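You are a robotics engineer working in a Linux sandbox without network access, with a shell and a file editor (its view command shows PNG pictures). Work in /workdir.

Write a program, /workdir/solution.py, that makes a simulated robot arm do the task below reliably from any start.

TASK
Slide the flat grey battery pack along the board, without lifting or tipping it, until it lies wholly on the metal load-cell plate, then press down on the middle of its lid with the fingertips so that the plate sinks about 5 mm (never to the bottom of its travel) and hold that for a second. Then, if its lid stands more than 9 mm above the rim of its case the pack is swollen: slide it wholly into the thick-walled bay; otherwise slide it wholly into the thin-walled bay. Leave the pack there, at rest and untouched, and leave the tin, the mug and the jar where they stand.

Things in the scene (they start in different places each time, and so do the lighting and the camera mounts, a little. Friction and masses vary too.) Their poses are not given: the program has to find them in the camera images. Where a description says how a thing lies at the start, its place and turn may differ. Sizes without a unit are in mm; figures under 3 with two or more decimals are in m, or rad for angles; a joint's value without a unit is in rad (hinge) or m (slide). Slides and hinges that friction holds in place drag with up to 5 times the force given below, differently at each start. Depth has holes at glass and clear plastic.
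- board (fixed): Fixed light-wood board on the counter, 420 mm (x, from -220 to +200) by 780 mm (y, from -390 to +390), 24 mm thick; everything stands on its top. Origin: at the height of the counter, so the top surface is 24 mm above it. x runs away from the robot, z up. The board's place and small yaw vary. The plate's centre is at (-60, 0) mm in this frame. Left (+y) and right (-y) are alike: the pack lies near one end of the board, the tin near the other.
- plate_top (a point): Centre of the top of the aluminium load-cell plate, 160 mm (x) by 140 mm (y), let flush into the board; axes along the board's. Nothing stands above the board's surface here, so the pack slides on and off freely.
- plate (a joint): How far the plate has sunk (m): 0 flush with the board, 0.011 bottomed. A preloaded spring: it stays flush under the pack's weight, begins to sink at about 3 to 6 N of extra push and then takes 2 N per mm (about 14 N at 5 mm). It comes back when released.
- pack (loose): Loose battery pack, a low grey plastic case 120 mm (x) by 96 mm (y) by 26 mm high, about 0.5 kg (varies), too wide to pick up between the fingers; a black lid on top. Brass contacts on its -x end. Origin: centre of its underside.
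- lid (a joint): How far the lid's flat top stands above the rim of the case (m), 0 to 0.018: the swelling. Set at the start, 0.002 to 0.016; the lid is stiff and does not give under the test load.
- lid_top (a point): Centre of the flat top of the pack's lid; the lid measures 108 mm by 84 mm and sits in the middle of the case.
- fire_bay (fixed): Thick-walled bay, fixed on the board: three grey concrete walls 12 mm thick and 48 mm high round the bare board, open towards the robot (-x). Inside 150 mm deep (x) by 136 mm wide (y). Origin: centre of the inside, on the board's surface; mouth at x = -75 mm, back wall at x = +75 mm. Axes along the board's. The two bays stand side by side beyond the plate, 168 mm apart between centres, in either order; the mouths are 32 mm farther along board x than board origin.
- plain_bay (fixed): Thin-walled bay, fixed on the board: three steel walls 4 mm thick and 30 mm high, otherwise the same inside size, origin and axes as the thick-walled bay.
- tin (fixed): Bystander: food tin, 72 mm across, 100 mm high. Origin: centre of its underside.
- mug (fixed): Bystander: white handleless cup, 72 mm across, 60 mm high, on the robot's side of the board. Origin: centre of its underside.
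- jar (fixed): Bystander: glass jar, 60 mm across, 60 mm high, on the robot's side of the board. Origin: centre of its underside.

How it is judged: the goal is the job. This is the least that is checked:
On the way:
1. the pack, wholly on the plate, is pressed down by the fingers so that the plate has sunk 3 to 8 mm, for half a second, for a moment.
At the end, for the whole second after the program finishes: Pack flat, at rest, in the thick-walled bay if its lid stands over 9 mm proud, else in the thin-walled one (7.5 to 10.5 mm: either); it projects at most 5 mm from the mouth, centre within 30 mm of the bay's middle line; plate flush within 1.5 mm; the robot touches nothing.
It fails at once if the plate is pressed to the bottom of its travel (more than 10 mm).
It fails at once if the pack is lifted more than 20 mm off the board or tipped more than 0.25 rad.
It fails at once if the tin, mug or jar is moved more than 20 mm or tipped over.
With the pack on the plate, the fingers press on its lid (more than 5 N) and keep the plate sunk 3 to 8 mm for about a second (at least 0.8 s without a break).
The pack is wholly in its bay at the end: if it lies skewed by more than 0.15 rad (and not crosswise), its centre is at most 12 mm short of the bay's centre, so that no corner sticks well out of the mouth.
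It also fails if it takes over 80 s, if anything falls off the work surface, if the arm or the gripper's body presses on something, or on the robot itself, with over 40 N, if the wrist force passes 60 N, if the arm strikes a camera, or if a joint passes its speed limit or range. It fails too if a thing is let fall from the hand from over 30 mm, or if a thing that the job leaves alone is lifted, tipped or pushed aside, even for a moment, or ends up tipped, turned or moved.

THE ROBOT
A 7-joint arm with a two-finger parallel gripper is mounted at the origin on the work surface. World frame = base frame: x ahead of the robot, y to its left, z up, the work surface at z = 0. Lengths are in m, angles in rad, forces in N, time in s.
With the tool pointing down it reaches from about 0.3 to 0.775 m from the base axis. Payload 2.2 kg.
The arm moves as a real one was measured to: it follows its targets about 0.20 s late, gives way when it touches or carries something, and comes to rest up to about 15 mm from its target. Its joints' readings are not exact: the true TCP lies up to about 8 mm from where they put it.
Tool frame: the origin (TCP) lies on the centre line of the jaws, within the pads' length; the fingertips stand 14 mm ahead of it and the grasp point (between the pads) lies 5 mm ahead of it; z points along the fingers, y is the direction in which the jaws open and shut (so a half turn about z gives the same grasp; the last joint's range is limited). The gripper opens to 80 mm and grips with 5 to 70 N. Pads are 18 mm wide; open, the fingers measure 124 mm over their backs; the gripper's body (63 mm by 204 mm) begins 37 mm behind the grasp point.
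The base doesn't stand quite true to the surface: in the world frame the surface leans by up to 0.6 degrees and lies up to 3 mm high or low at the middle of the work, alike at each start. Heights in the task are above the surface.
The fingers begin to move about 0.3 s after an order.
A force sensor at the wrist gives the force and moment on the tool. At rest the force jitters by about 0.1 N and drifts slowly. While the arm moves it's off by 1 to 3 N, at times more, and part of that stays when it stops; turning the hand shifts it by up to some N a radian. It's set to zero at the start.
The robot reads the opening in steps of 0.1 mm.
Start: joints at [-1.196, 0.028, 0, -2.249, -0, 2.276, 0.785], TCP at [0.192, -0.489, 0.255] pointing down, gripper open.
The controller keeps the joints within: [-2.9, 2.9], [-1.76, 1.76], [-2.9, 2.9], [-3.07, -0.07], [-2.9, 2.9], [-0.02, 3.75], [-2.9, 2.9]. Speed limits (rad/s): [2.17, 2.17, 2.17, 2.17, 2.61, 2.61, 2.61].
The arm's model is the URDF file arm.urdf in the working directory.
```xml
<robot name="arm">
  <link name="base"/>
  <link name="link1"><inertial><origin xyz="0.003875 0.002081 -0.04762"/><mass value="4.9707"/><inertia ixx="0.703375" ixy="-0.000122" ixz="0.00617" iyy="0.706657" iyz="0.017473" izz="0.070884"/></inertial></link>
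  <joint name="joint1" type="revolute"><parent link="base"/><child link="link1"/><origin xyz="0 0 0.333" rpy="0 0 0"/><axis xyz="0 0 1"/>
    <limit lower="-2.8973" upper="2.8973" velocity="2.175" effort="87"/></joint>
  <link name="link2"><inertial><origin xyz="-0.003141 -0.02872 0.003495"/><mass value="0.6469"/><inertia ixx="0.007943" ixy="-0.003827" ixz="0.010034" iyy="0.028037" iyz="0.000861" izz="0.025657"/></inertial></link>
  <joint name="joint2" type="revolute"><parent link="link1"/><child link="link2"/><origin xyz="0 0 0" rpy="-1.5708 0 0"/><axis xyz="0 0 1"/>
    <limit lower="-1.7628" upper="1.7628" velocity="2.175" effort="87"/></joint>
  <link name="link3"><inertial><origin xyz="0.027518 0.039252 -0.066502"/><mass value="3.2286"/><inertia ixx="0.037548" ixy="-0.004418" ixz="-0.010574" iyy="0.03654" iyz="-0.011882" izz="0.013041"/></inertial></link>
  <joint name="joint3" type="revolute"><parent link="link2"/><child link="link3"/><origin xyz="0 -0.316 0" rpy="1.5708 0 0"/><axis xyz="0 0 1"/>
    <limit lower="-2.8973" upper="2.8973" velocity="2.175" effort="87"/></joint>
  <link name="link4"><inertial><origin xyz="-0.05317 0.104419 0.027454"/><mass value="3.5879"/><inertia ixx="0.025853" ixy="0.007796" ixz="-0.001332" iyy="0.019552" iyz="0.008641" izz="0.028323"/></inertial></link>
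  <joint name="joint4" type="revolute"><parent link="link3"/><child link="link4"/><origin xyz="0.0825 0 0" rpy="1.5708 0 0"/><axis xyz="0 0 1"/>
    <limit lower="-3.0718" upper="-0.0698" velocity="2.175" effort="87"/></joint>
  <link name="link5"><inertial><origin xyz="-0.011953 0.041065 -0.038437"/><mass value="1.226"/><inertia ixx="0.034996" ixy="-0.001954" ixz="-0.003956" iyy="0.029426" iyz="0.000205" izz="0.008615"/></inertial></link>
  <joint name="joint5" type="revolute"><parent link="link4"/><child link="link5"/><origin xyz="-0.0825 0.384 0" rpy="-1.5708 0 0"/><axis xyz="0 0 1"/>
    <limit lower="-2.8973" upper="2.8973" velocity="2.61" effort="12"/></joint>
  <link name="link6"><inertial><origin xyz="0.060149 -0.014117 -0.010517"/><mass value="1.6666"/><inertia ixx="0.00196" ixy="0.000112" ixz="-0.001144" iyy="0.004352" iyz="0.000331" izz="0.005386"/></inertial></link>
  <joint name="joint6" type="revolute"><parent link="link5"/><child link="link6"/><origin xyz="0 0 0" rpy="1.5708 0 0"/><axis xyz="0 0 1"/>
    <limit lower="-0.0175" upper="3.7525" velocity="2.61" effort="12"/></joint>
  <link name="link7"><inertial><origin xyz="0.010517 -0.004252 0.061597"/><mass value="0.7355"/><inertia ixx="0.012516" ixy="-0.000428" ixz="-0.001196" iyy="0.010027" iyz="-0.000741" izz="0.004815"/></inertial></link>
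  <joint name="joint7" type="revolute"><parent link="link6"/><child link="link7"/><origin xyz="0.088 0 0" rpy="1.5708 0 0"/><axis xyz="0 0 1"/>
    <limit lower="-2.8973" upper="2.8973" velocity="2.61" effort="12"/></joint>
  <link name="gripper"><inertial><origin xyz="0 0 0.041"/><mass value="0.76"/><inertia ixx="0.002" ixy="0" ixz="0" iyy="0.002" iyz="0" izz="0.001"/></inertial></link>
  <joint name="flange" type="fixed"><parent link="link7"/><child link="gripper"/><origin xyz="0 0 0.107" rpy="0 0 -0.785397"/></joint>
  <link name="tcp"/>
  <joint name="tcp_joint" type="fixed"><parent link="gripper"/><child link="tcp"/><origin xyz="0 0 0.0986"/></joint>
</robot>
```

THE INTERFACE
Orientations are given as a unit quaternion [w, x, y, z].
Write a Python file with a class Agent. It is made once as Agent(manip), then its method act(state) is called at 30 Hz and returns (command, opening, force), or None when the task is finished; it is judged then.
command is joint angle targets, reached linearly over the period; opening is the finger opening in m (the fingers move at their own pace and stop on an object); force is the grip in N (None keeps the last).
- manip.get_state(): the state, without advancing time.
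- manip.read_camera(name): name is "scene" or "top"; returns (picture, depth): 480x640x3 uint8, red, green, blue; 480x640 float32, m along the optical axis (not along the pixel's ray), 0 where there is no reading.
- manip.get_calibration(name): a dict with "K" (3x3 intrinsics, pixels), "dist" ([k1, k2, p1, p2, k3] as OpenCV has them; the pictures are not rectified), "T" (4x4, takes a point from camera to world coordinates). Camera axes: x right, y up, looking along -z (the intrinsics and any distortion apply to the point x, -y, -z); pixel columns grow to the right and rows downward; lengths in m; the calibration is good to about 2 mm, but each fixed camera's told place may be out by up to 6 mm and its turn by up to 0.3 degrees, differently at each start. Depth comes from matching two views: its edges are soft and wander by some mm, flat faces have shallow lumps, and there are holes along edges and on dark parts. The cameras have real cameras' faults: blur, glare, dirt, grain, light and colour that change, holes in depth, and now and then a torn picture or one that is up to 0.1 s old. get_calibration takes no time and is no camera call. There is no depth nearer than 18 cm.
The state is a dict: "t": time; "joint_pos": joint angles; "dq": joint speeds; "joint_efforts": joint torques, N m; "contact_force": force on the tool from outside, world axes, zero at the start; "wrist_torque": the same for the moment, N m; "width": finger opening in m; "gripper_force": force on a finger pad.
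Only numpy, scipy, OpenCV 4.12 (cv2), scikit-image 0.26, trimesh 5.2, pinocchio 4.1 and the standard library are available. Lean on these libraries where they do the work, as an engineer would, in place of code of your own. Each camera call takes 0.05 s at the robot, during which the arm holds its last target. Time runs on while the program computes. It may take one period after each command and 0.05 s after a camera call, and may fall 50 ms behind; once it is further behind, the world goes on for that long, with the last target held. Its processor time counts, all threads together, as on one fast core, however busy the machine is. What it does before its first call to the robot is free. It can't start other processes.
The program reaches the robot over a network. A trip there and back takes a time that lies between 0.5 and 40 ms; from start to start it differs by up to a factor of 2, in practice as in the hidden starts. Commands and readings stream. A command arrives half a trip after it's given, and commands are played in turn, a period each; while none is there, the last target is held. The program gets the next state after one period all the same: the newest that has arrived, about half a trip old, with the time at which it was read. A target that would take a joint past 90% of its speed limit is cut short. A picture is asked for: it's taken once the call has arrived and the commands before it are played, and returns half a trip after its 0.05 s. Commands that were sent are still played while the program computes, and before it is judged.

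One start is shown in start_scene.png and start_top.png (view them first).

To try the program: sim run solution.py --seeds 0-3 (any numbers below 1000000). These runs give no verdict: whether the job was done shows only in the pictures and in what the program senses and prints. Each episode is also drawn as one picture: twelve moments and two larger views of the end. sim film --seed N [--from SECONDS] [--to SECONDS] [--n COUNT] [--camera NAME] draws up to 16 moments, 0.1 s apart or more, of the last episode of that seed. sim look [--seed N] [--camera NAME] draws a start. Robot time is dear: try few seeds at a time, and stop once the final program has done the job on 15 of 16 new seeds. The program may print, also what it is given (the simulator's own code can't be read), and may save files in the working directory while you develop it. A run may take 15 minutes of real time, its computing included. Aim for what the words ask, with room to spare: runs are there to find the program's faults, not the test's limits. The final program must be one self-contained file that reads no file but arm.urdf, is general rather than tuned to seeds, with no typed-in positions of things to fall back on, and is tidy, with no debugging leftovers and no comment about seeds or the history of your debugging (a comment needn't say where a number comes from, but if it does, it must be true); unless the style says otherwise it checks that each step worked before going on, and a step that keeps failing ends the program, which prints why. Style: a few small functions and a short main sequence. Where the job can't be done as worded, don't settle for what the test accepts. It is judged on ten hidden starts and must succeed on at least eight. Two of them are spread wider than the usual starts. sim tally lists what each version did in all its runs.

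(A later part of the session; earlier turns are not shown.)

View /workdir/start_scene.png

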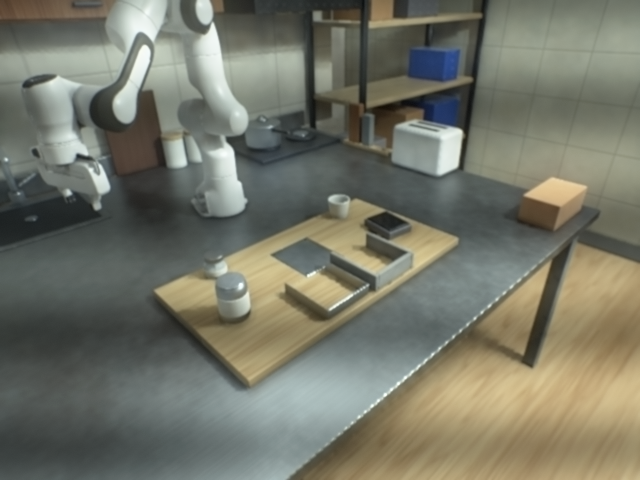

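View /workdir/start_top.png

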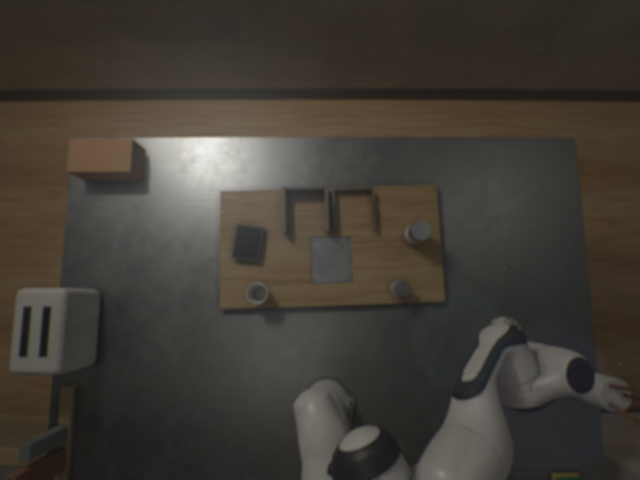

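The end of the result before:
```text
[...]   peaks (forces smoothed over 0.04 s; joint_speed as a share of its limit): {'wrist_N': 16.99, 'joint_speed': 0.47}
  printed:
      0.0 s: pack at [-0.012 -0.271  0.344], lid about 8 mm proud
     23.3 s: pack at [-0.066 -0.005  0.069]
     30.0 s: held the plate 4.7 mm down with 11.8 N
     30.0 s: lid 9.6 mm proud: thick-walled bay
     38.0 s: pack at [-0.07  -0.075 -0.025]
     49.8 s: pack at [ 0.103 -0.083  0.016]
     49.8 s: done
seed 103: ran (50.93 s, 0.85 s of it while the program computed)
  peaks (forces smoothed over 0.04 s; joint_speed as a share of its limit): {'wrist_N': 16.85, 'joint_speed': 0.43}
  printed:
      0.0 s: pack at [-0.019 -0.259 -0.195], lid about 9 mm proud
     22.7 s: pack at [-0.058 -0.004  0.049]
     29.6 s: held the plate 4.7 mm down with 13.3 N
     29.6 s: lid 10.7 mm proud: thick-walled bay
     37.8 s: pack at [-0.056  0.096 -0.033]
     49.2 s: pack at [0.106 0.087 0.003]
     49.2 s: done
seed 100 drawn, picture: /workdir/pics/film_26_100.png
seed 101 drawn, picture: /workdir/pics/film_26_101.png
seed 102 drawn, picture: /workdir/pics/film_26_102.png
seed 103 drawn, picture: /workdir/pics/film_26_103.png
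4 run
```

```bash
cd /workdir; cat > dev/ends.py <<'E'
import sys,glob,cv2,numpy as np
rows=[]
for s in sys.argv[1:]:
    im=cv2.imread(glob.glob(f'pics/film_*_{s}.png')[0])
    a=cv2.resize(im[50:200,40:270],None,fx=2.2,fy=2.2,interpolation=cv2.INTER_CUBIC)
    b=cv2.resize(im[775:775+200,150:450],(495,330),interpolation=cv2.INTER_CUBIC)
    c=cv2.resize(im[775:1075,680:1140],(506,330))
    r=np.hstack([a,c,b]);cv2.putText(r,s,(5,25),0,.8,(0,255,255),2);rows.append(r)
cv2.imwrite('pics/ends.png',np.vstack(rows))
E
python dev/ends.py 100 101 102 103
```

View /workdir/pics/ends.png

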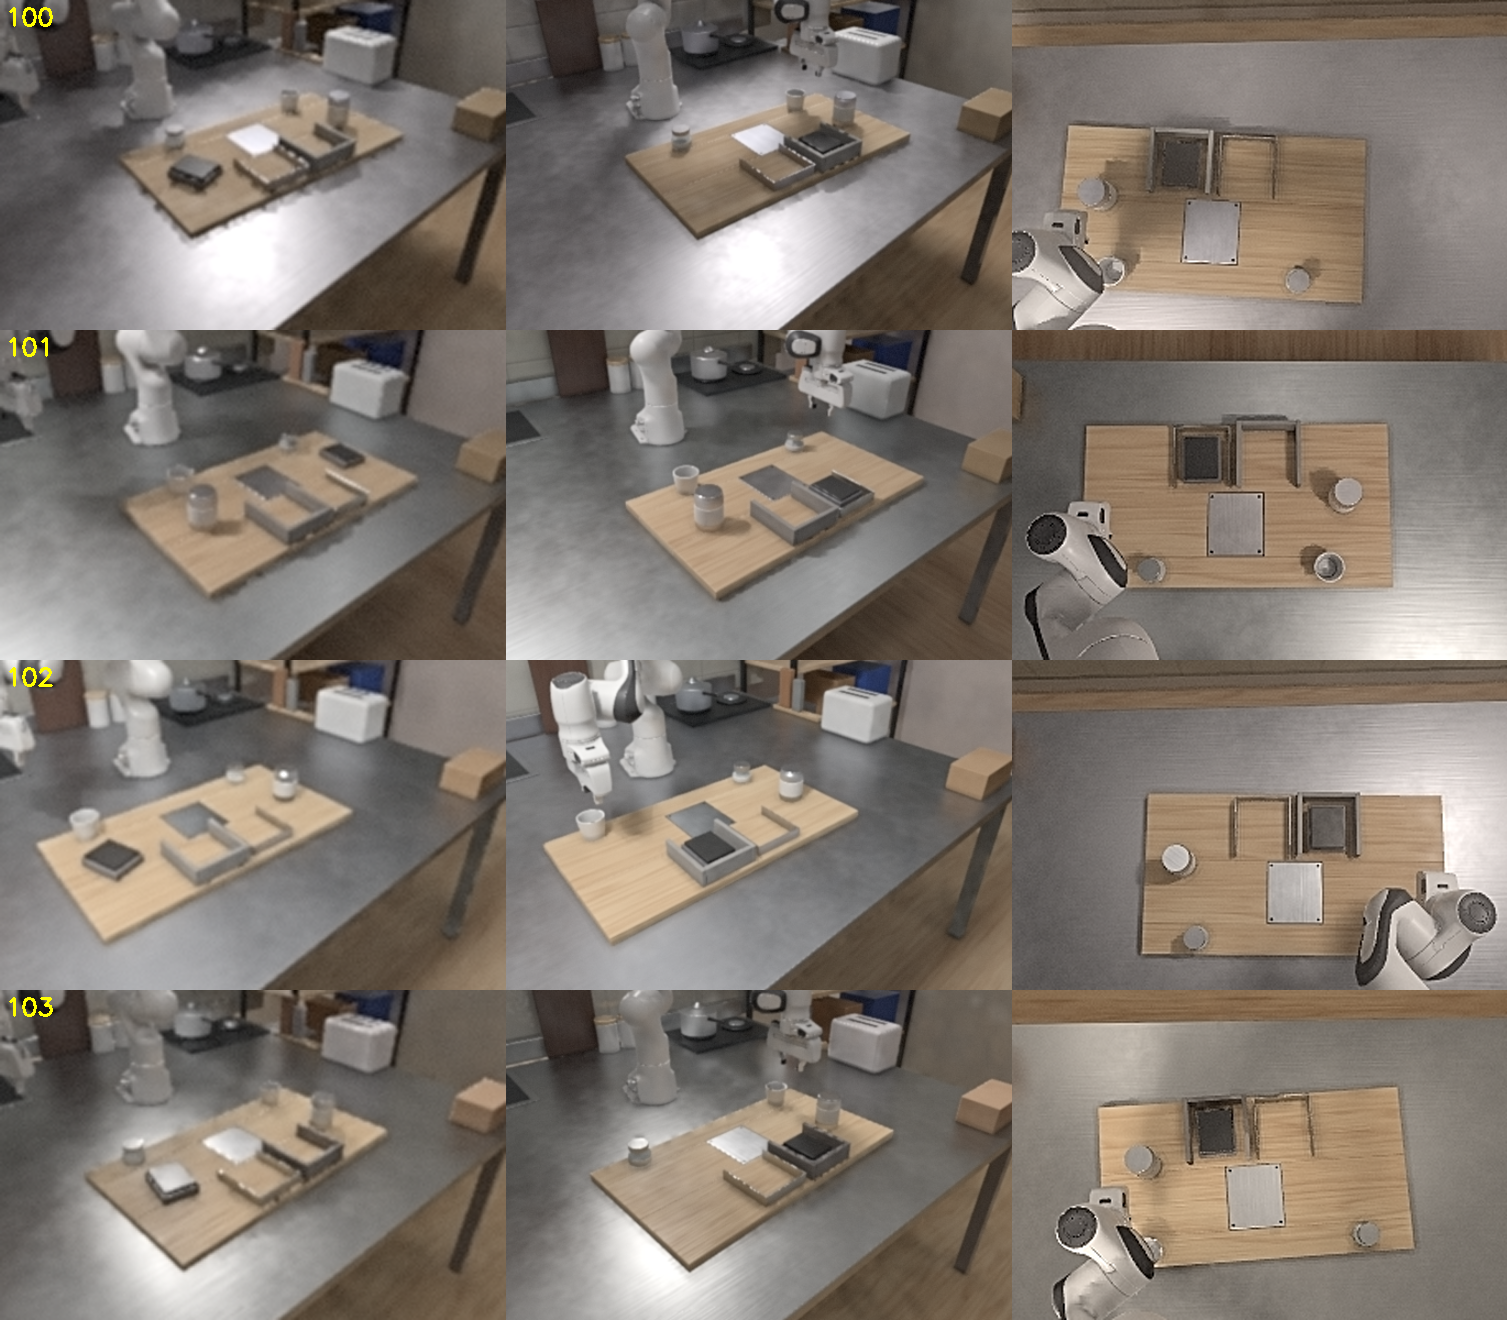

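```bash
cd /workdir; sim run solution.py --seeds 104-109 | grep -v drawn; python dev/ends.py 104 105 106 107 108 109
```

View /workdir/pics/ends.png

```text
seed 104: ran (52.4 s, 0.34 s of it while the program computed)
  peaks (forces smoothed over 0.04 s; joint_speed as a share of its limit): {'wrist_N': 16.45, 'joint_speed': 0.45}
  printed:
      0.0 s: pack at [ 0.028  0.264 -0.117], lid about 13 mm proud
     24.5 s: pack at [-0.058  0.003 -0.017]
     31.2 s: held the plate 4.6 mm down with 12.5 N
     31.2 s: lid 14.5 mm proud: thick-walled bay
     39.2 s: pack at [-0.058  0.086 -0.027]
     50.8 s: pack at [0.104 0.086 0.026]
     50.8 s: done
seed 105: ran (50.44 s, 0.33 s of it while the program computed)
  peaks (forces smoothed over 0.04 s; joint_speed as a share of its limit): {'wrist_N': 16.83, 'joint_speed': 0.39}
  printed:
      0.0 s: pack at [ 0.008 -0.273 -0.016], lid about 6 mm proud
     22.6 s: pack at [-0.061 -0.005  0.047]
     29.3 s: held the plate 4.7 mm down with 12.6 N
     29.3 s: lid 6.9 mm proud: thin-walled bay
     37.4 s: pack at [-0.056  0.095 -0.027]
     48.9 s: pack at [0.105 0.084 0.015]
     48.9 s: done
seed 106: ran (51.23 s, 0.44 s of it while the program computed)
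  peaks (forces smoothed over 0.04 s; joint_speed as a share of its limit): {'wrist_N': 17.07, 'joint_speed': 0.44}
  printed:
      0.0 s: pack at [ 0.002 -0.275  0.171], lid about 6 mm proud
     23.9 s: pack at [-0.062 -0.004  0.036]
     30.6 s: held the plate 4.7 mm down with 12.0 N
     30.6 s: lid 7.6 mm proud: thin-walled bay
     38.2 s: pack at [-0.062 -0.083 -0.03 ]
     49.5 s: pack at [ 0.104 -0.083 -0.001]
     49.5 s: done
seed 107: ran (51.25 s, 0.38 s of it while the program computed)
  peaks (forces smoothed over 0.04 s; joint_speed as a share of its limit): {'wrist_N': 17.17, 'joint_speed': 0.46}
  printed:
      0.0 s: pack at [-0.015  0.286 -0.179], lid about 3 mm proud
     23.5 s: pack at [-0.061  0.004 -0.023]
     30.2 s: held the plate 4.7 mm down with 13.1 N
     30.2 s: lid 3.8 mm proud: thin-walled bay
     38.1 s: pack at [-0.061  0.079 -0.022]
     49.5 s: pack at [ 0.105  0.086 -0.012]
     49.5 s: done
seed 108: ran (51.22 s, 0.28 s of it while the program computed)
  peaks (forces smoothed over 0.04 s; joint_speed as a share of its limit): {'wrist_N': 16.44, 'joint_speed': 0.38}
  printed:
      0.0 s: pack at [-0.015  0.297 -0.106], lid about 12 mm proud
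     23.8 s: pack at [-0.059  0.003 -0.059]
     30.6 s: held the plate 4.7 mm down with 13.2 N
     30.6 s: lid 13.7 mm proud: thick-walled bay
     38.7 s: pack at [-0.056 -0.082 -0.011]
     49.6 s: pack at [ 0.104 -0.084 -0.017]
     49.6 s: done
seed 109: ran (52.23 s, 0.57 s of it while the program computed)
  peaks (forces smoothed over 0.04 s; joint_speed as a share of its limit): {'wrist_N': 16.78, 'joint_speed': 0.45}
  printed:
      0.0 s: pack at [-0.009  0.287  0.355], lid about 5 mm proud
     24.3 s: pack at [-0.058  0.001 -0.078]
     31.1 s: held the plate 4.7 mm down with 13.7 N
     31.1 s: lid 6.8 mm proud: thin-walled bay
     39.2 s: pack at [-0.054 -0.089 -0.022]
     50.4 s: pack at [ 0.103 -0.083 -0.006]
     50.4 s: done
6 run
```

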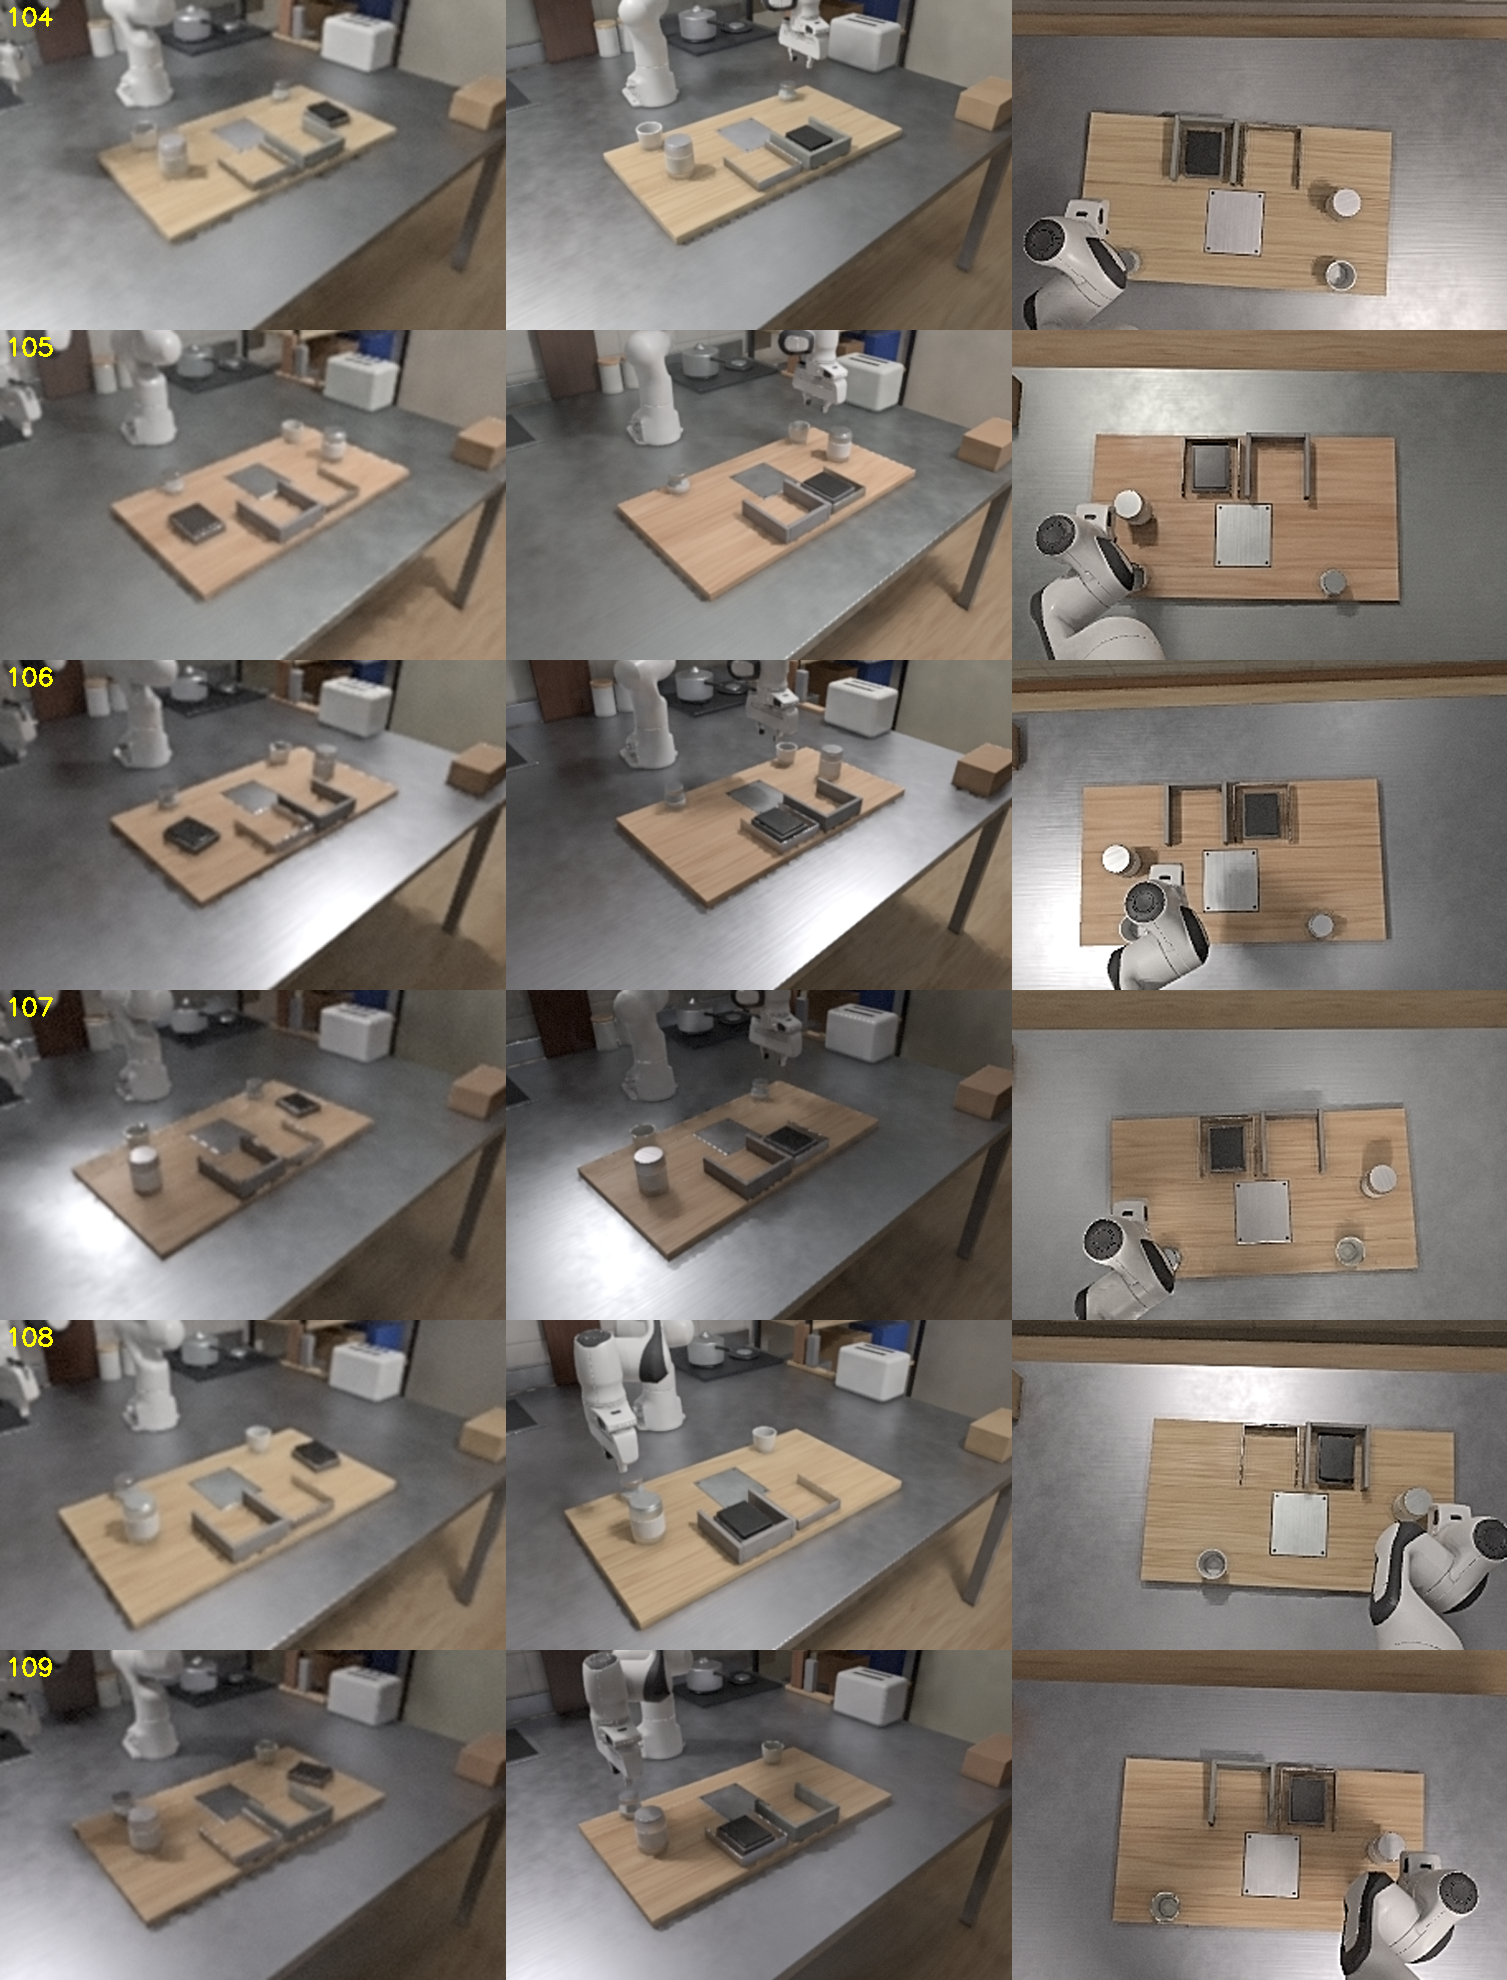

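```bash
cd /workdir; sim run solution.py --seeds 110-115 | grep -v drawn; python dev/ends.py 110 111 112 113 114 115; sim tally
```

View /workdir/pics/ends.png

```text
seed 110: ran (50.75 s, 0.47 s of it while the program computed)
  peaks (forces smoothed over 0.04 s; joint_speed as a share of its limit): {'wrist_N': 16.92, 'joint_speed': 0.44}
  printed:
      0.0 s: pack at [ 0.022 -0.269 -0.053], lid about 6 mm proud
     23.1 s: pack at [-0.064 -0.001  0.018]
     29.8 s: held the plate 4.7 mm down with 13.7 N
     29.8 s: lid 6.9 mm proud: thin-walled bay
     37.8 s: pack at [-0.065 -0.08  -0.02 ]
     49.1 s: pack at [ 0.105 -0.083  0.001]
     49.1 s: done
seed 111: ran (50.9 s, 0.58 s of it while the program computed)
  peaks (forces smoothed over 0.04 s; joint_speed as a share of its limit): {'wrist_N': 16.77, 'joint_speed': 0.5}
  printed:
      0.0 s: pack at [ 0.004  0.273 -0.154], lid about 14 mm proud
     23.5 s: pack at [-0.061  0.004 -0.048]
     30.3 s: held the plate 4.6 mm down with 13.9 N
     30.3 s: lid 14.5 mm proud: thick-walled bay
     38.0 s: pack at [-0.06   0.078 -0.035]
     49.2 s: pack at [0.103 0.085 0.014]
     49.2 s: done
seed 112: ran (54.17 s, 0.47 s of it while the program computed)
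  peaks (forces smoothed over 0.04 s; joint_speed as a share of its limit): {'wrist_N': 15.98, 'joint_speed': 0.48}
  printed:
      0.0 s: pack at [ 0.026  0.295 -0.242], lid about 10 mm proud
     25.8 s: pack at [-0.056  0.005 -0.05 ]
     32.7 s: held the plate 4.7 mm down with 13.0 N
     32.7 s: lid 11.4 mm proud: thick-walled bay
     40.7 s: pack at [-0.058  0.092 -0.023]
     52.6 s: pack at [ 0.105  0.084 -0.009]
     52.6 s: done
seed 113: ran (51.68 s, 0.39 s of it while the program computed)
  peaks (forces smoothed over 0.04 s; joint_speed as a share of its limit): {'wrist_N': 16.29, 'joint_speed': 0.42}
  printed:
      0.0 s: pack at [ 0.026 -0.287  0.259], lid about 11 mm proud
     23.8 s: pack at [-0.064 -0.004  0.004]
     30.6 s: held the plate 4.7 mm down with 13.6 N
     30.6 s: lid 12.3 mm proud: thick-walled bay
     38.6 s: pack at [-0.066 -0.076 -0.034]
     50.0 s: pack at [ 0.107 -0.085  0.005]
     50.0 s: done
seed 114: ran (50.52 s, 0.4 s of it while the program computed)
  peaks (forces smoothed over 0.04 s; joint_speed as a share of its limit): {'wrist_N': 16.77, 'joint_speed': 0.44}
  printed:
      0.0 s: pack at [-0.011  0.27   0.241], lid about 15 mm proud
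     23.1 s: pack at [-0.06  -0.001 -0.01 ]
     30.0 s: held the plate 4.7 mm down with 13.8 N
     30.0 s: lid 16.1 mm proud: thick-walled bay
     37.7 s: pack at [-0.058  0.078 -0.019]
     48.9 s: pack at [0.103 0.086 0.005]
     48.9 s: done
seed 115: ran (52.38 s, 0.42 s of it while the program computed)
  peaks (forces smoothed over 0.04 s; joint_speed as a share of its limit): {'wrist_N': 17.02, 'joint_speed': 0.44}
  printed:
      0.0 s: pack at [ 0.029 -0.26   0.106], lid about 4 mm proud
     24.3 s: pack at [-0.063 -0.002  0.006]
     31.0 s: held the plate 4.7 mm down with 12.6 N
     31.0 s: lid 5.5 mm proud: thin-walled bay
     39.1 s: pack at [-0.061  0.087 -0.018]
     50.7 s: pack at [ 0.106  0.086 -0.02 ]
     50.7 s: done
6 run
version 1, dev/cap.py: 8 runs, on seeds 0-7; peak wrist force 0 N, highest fall 0 mm
version 2, dev/exp1.py: 1 runs, on seeds 3; peak wrist force 20 N, highest fall 0 mm
version 3, dev/logged.py: 1 runs, on seeds 4; peak wrist force 20 N, highest fall 0 mm
version 4, dev/logged.py: 2 runs, on seeds 0-1; peak wrist force 16 N, highest fall 0 mm
version 5, dev/logged.py: 4 runs, on seeds 0,2,6-7; peak wrist force 17 N, highest fall 0 mm
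version 6, dev/logged.py: 3 runs, on seeds 2,6,8; peak wrist force 17 N, highest fall 0 mm
version 7, dev/logged.py: 3 runs, on seeds 2,4-5; peak wrist force 17 N, highest fall 0 mm
version 8, solution.py as it stands: 16 runs, on seeds 100-115; peak wrist force 17 N, highest fall 0 mm
```

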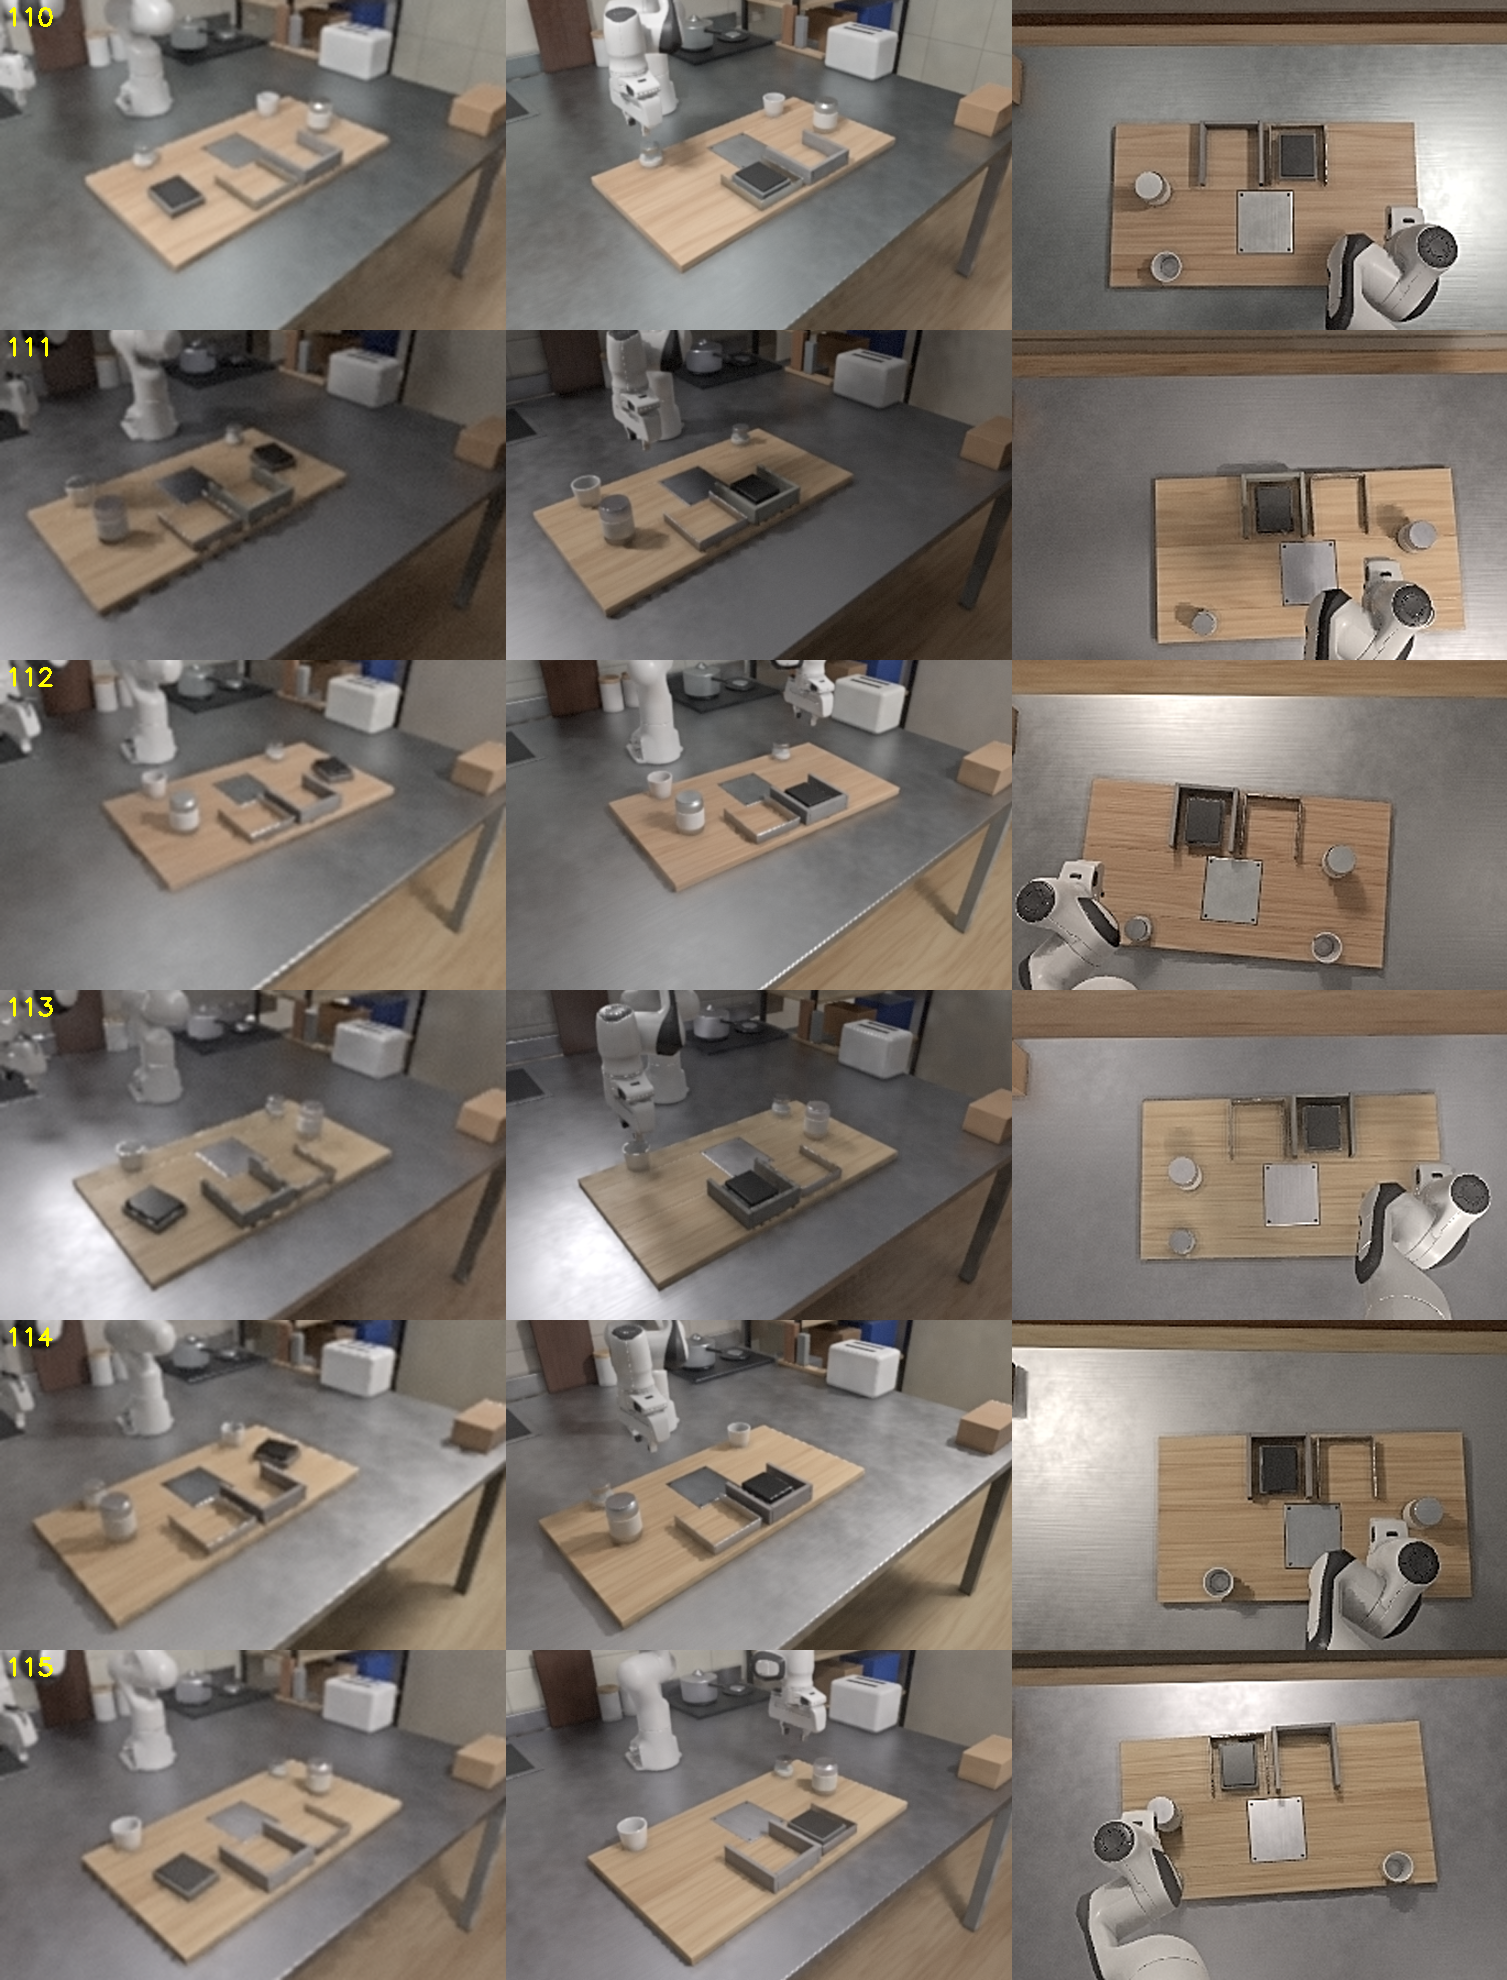

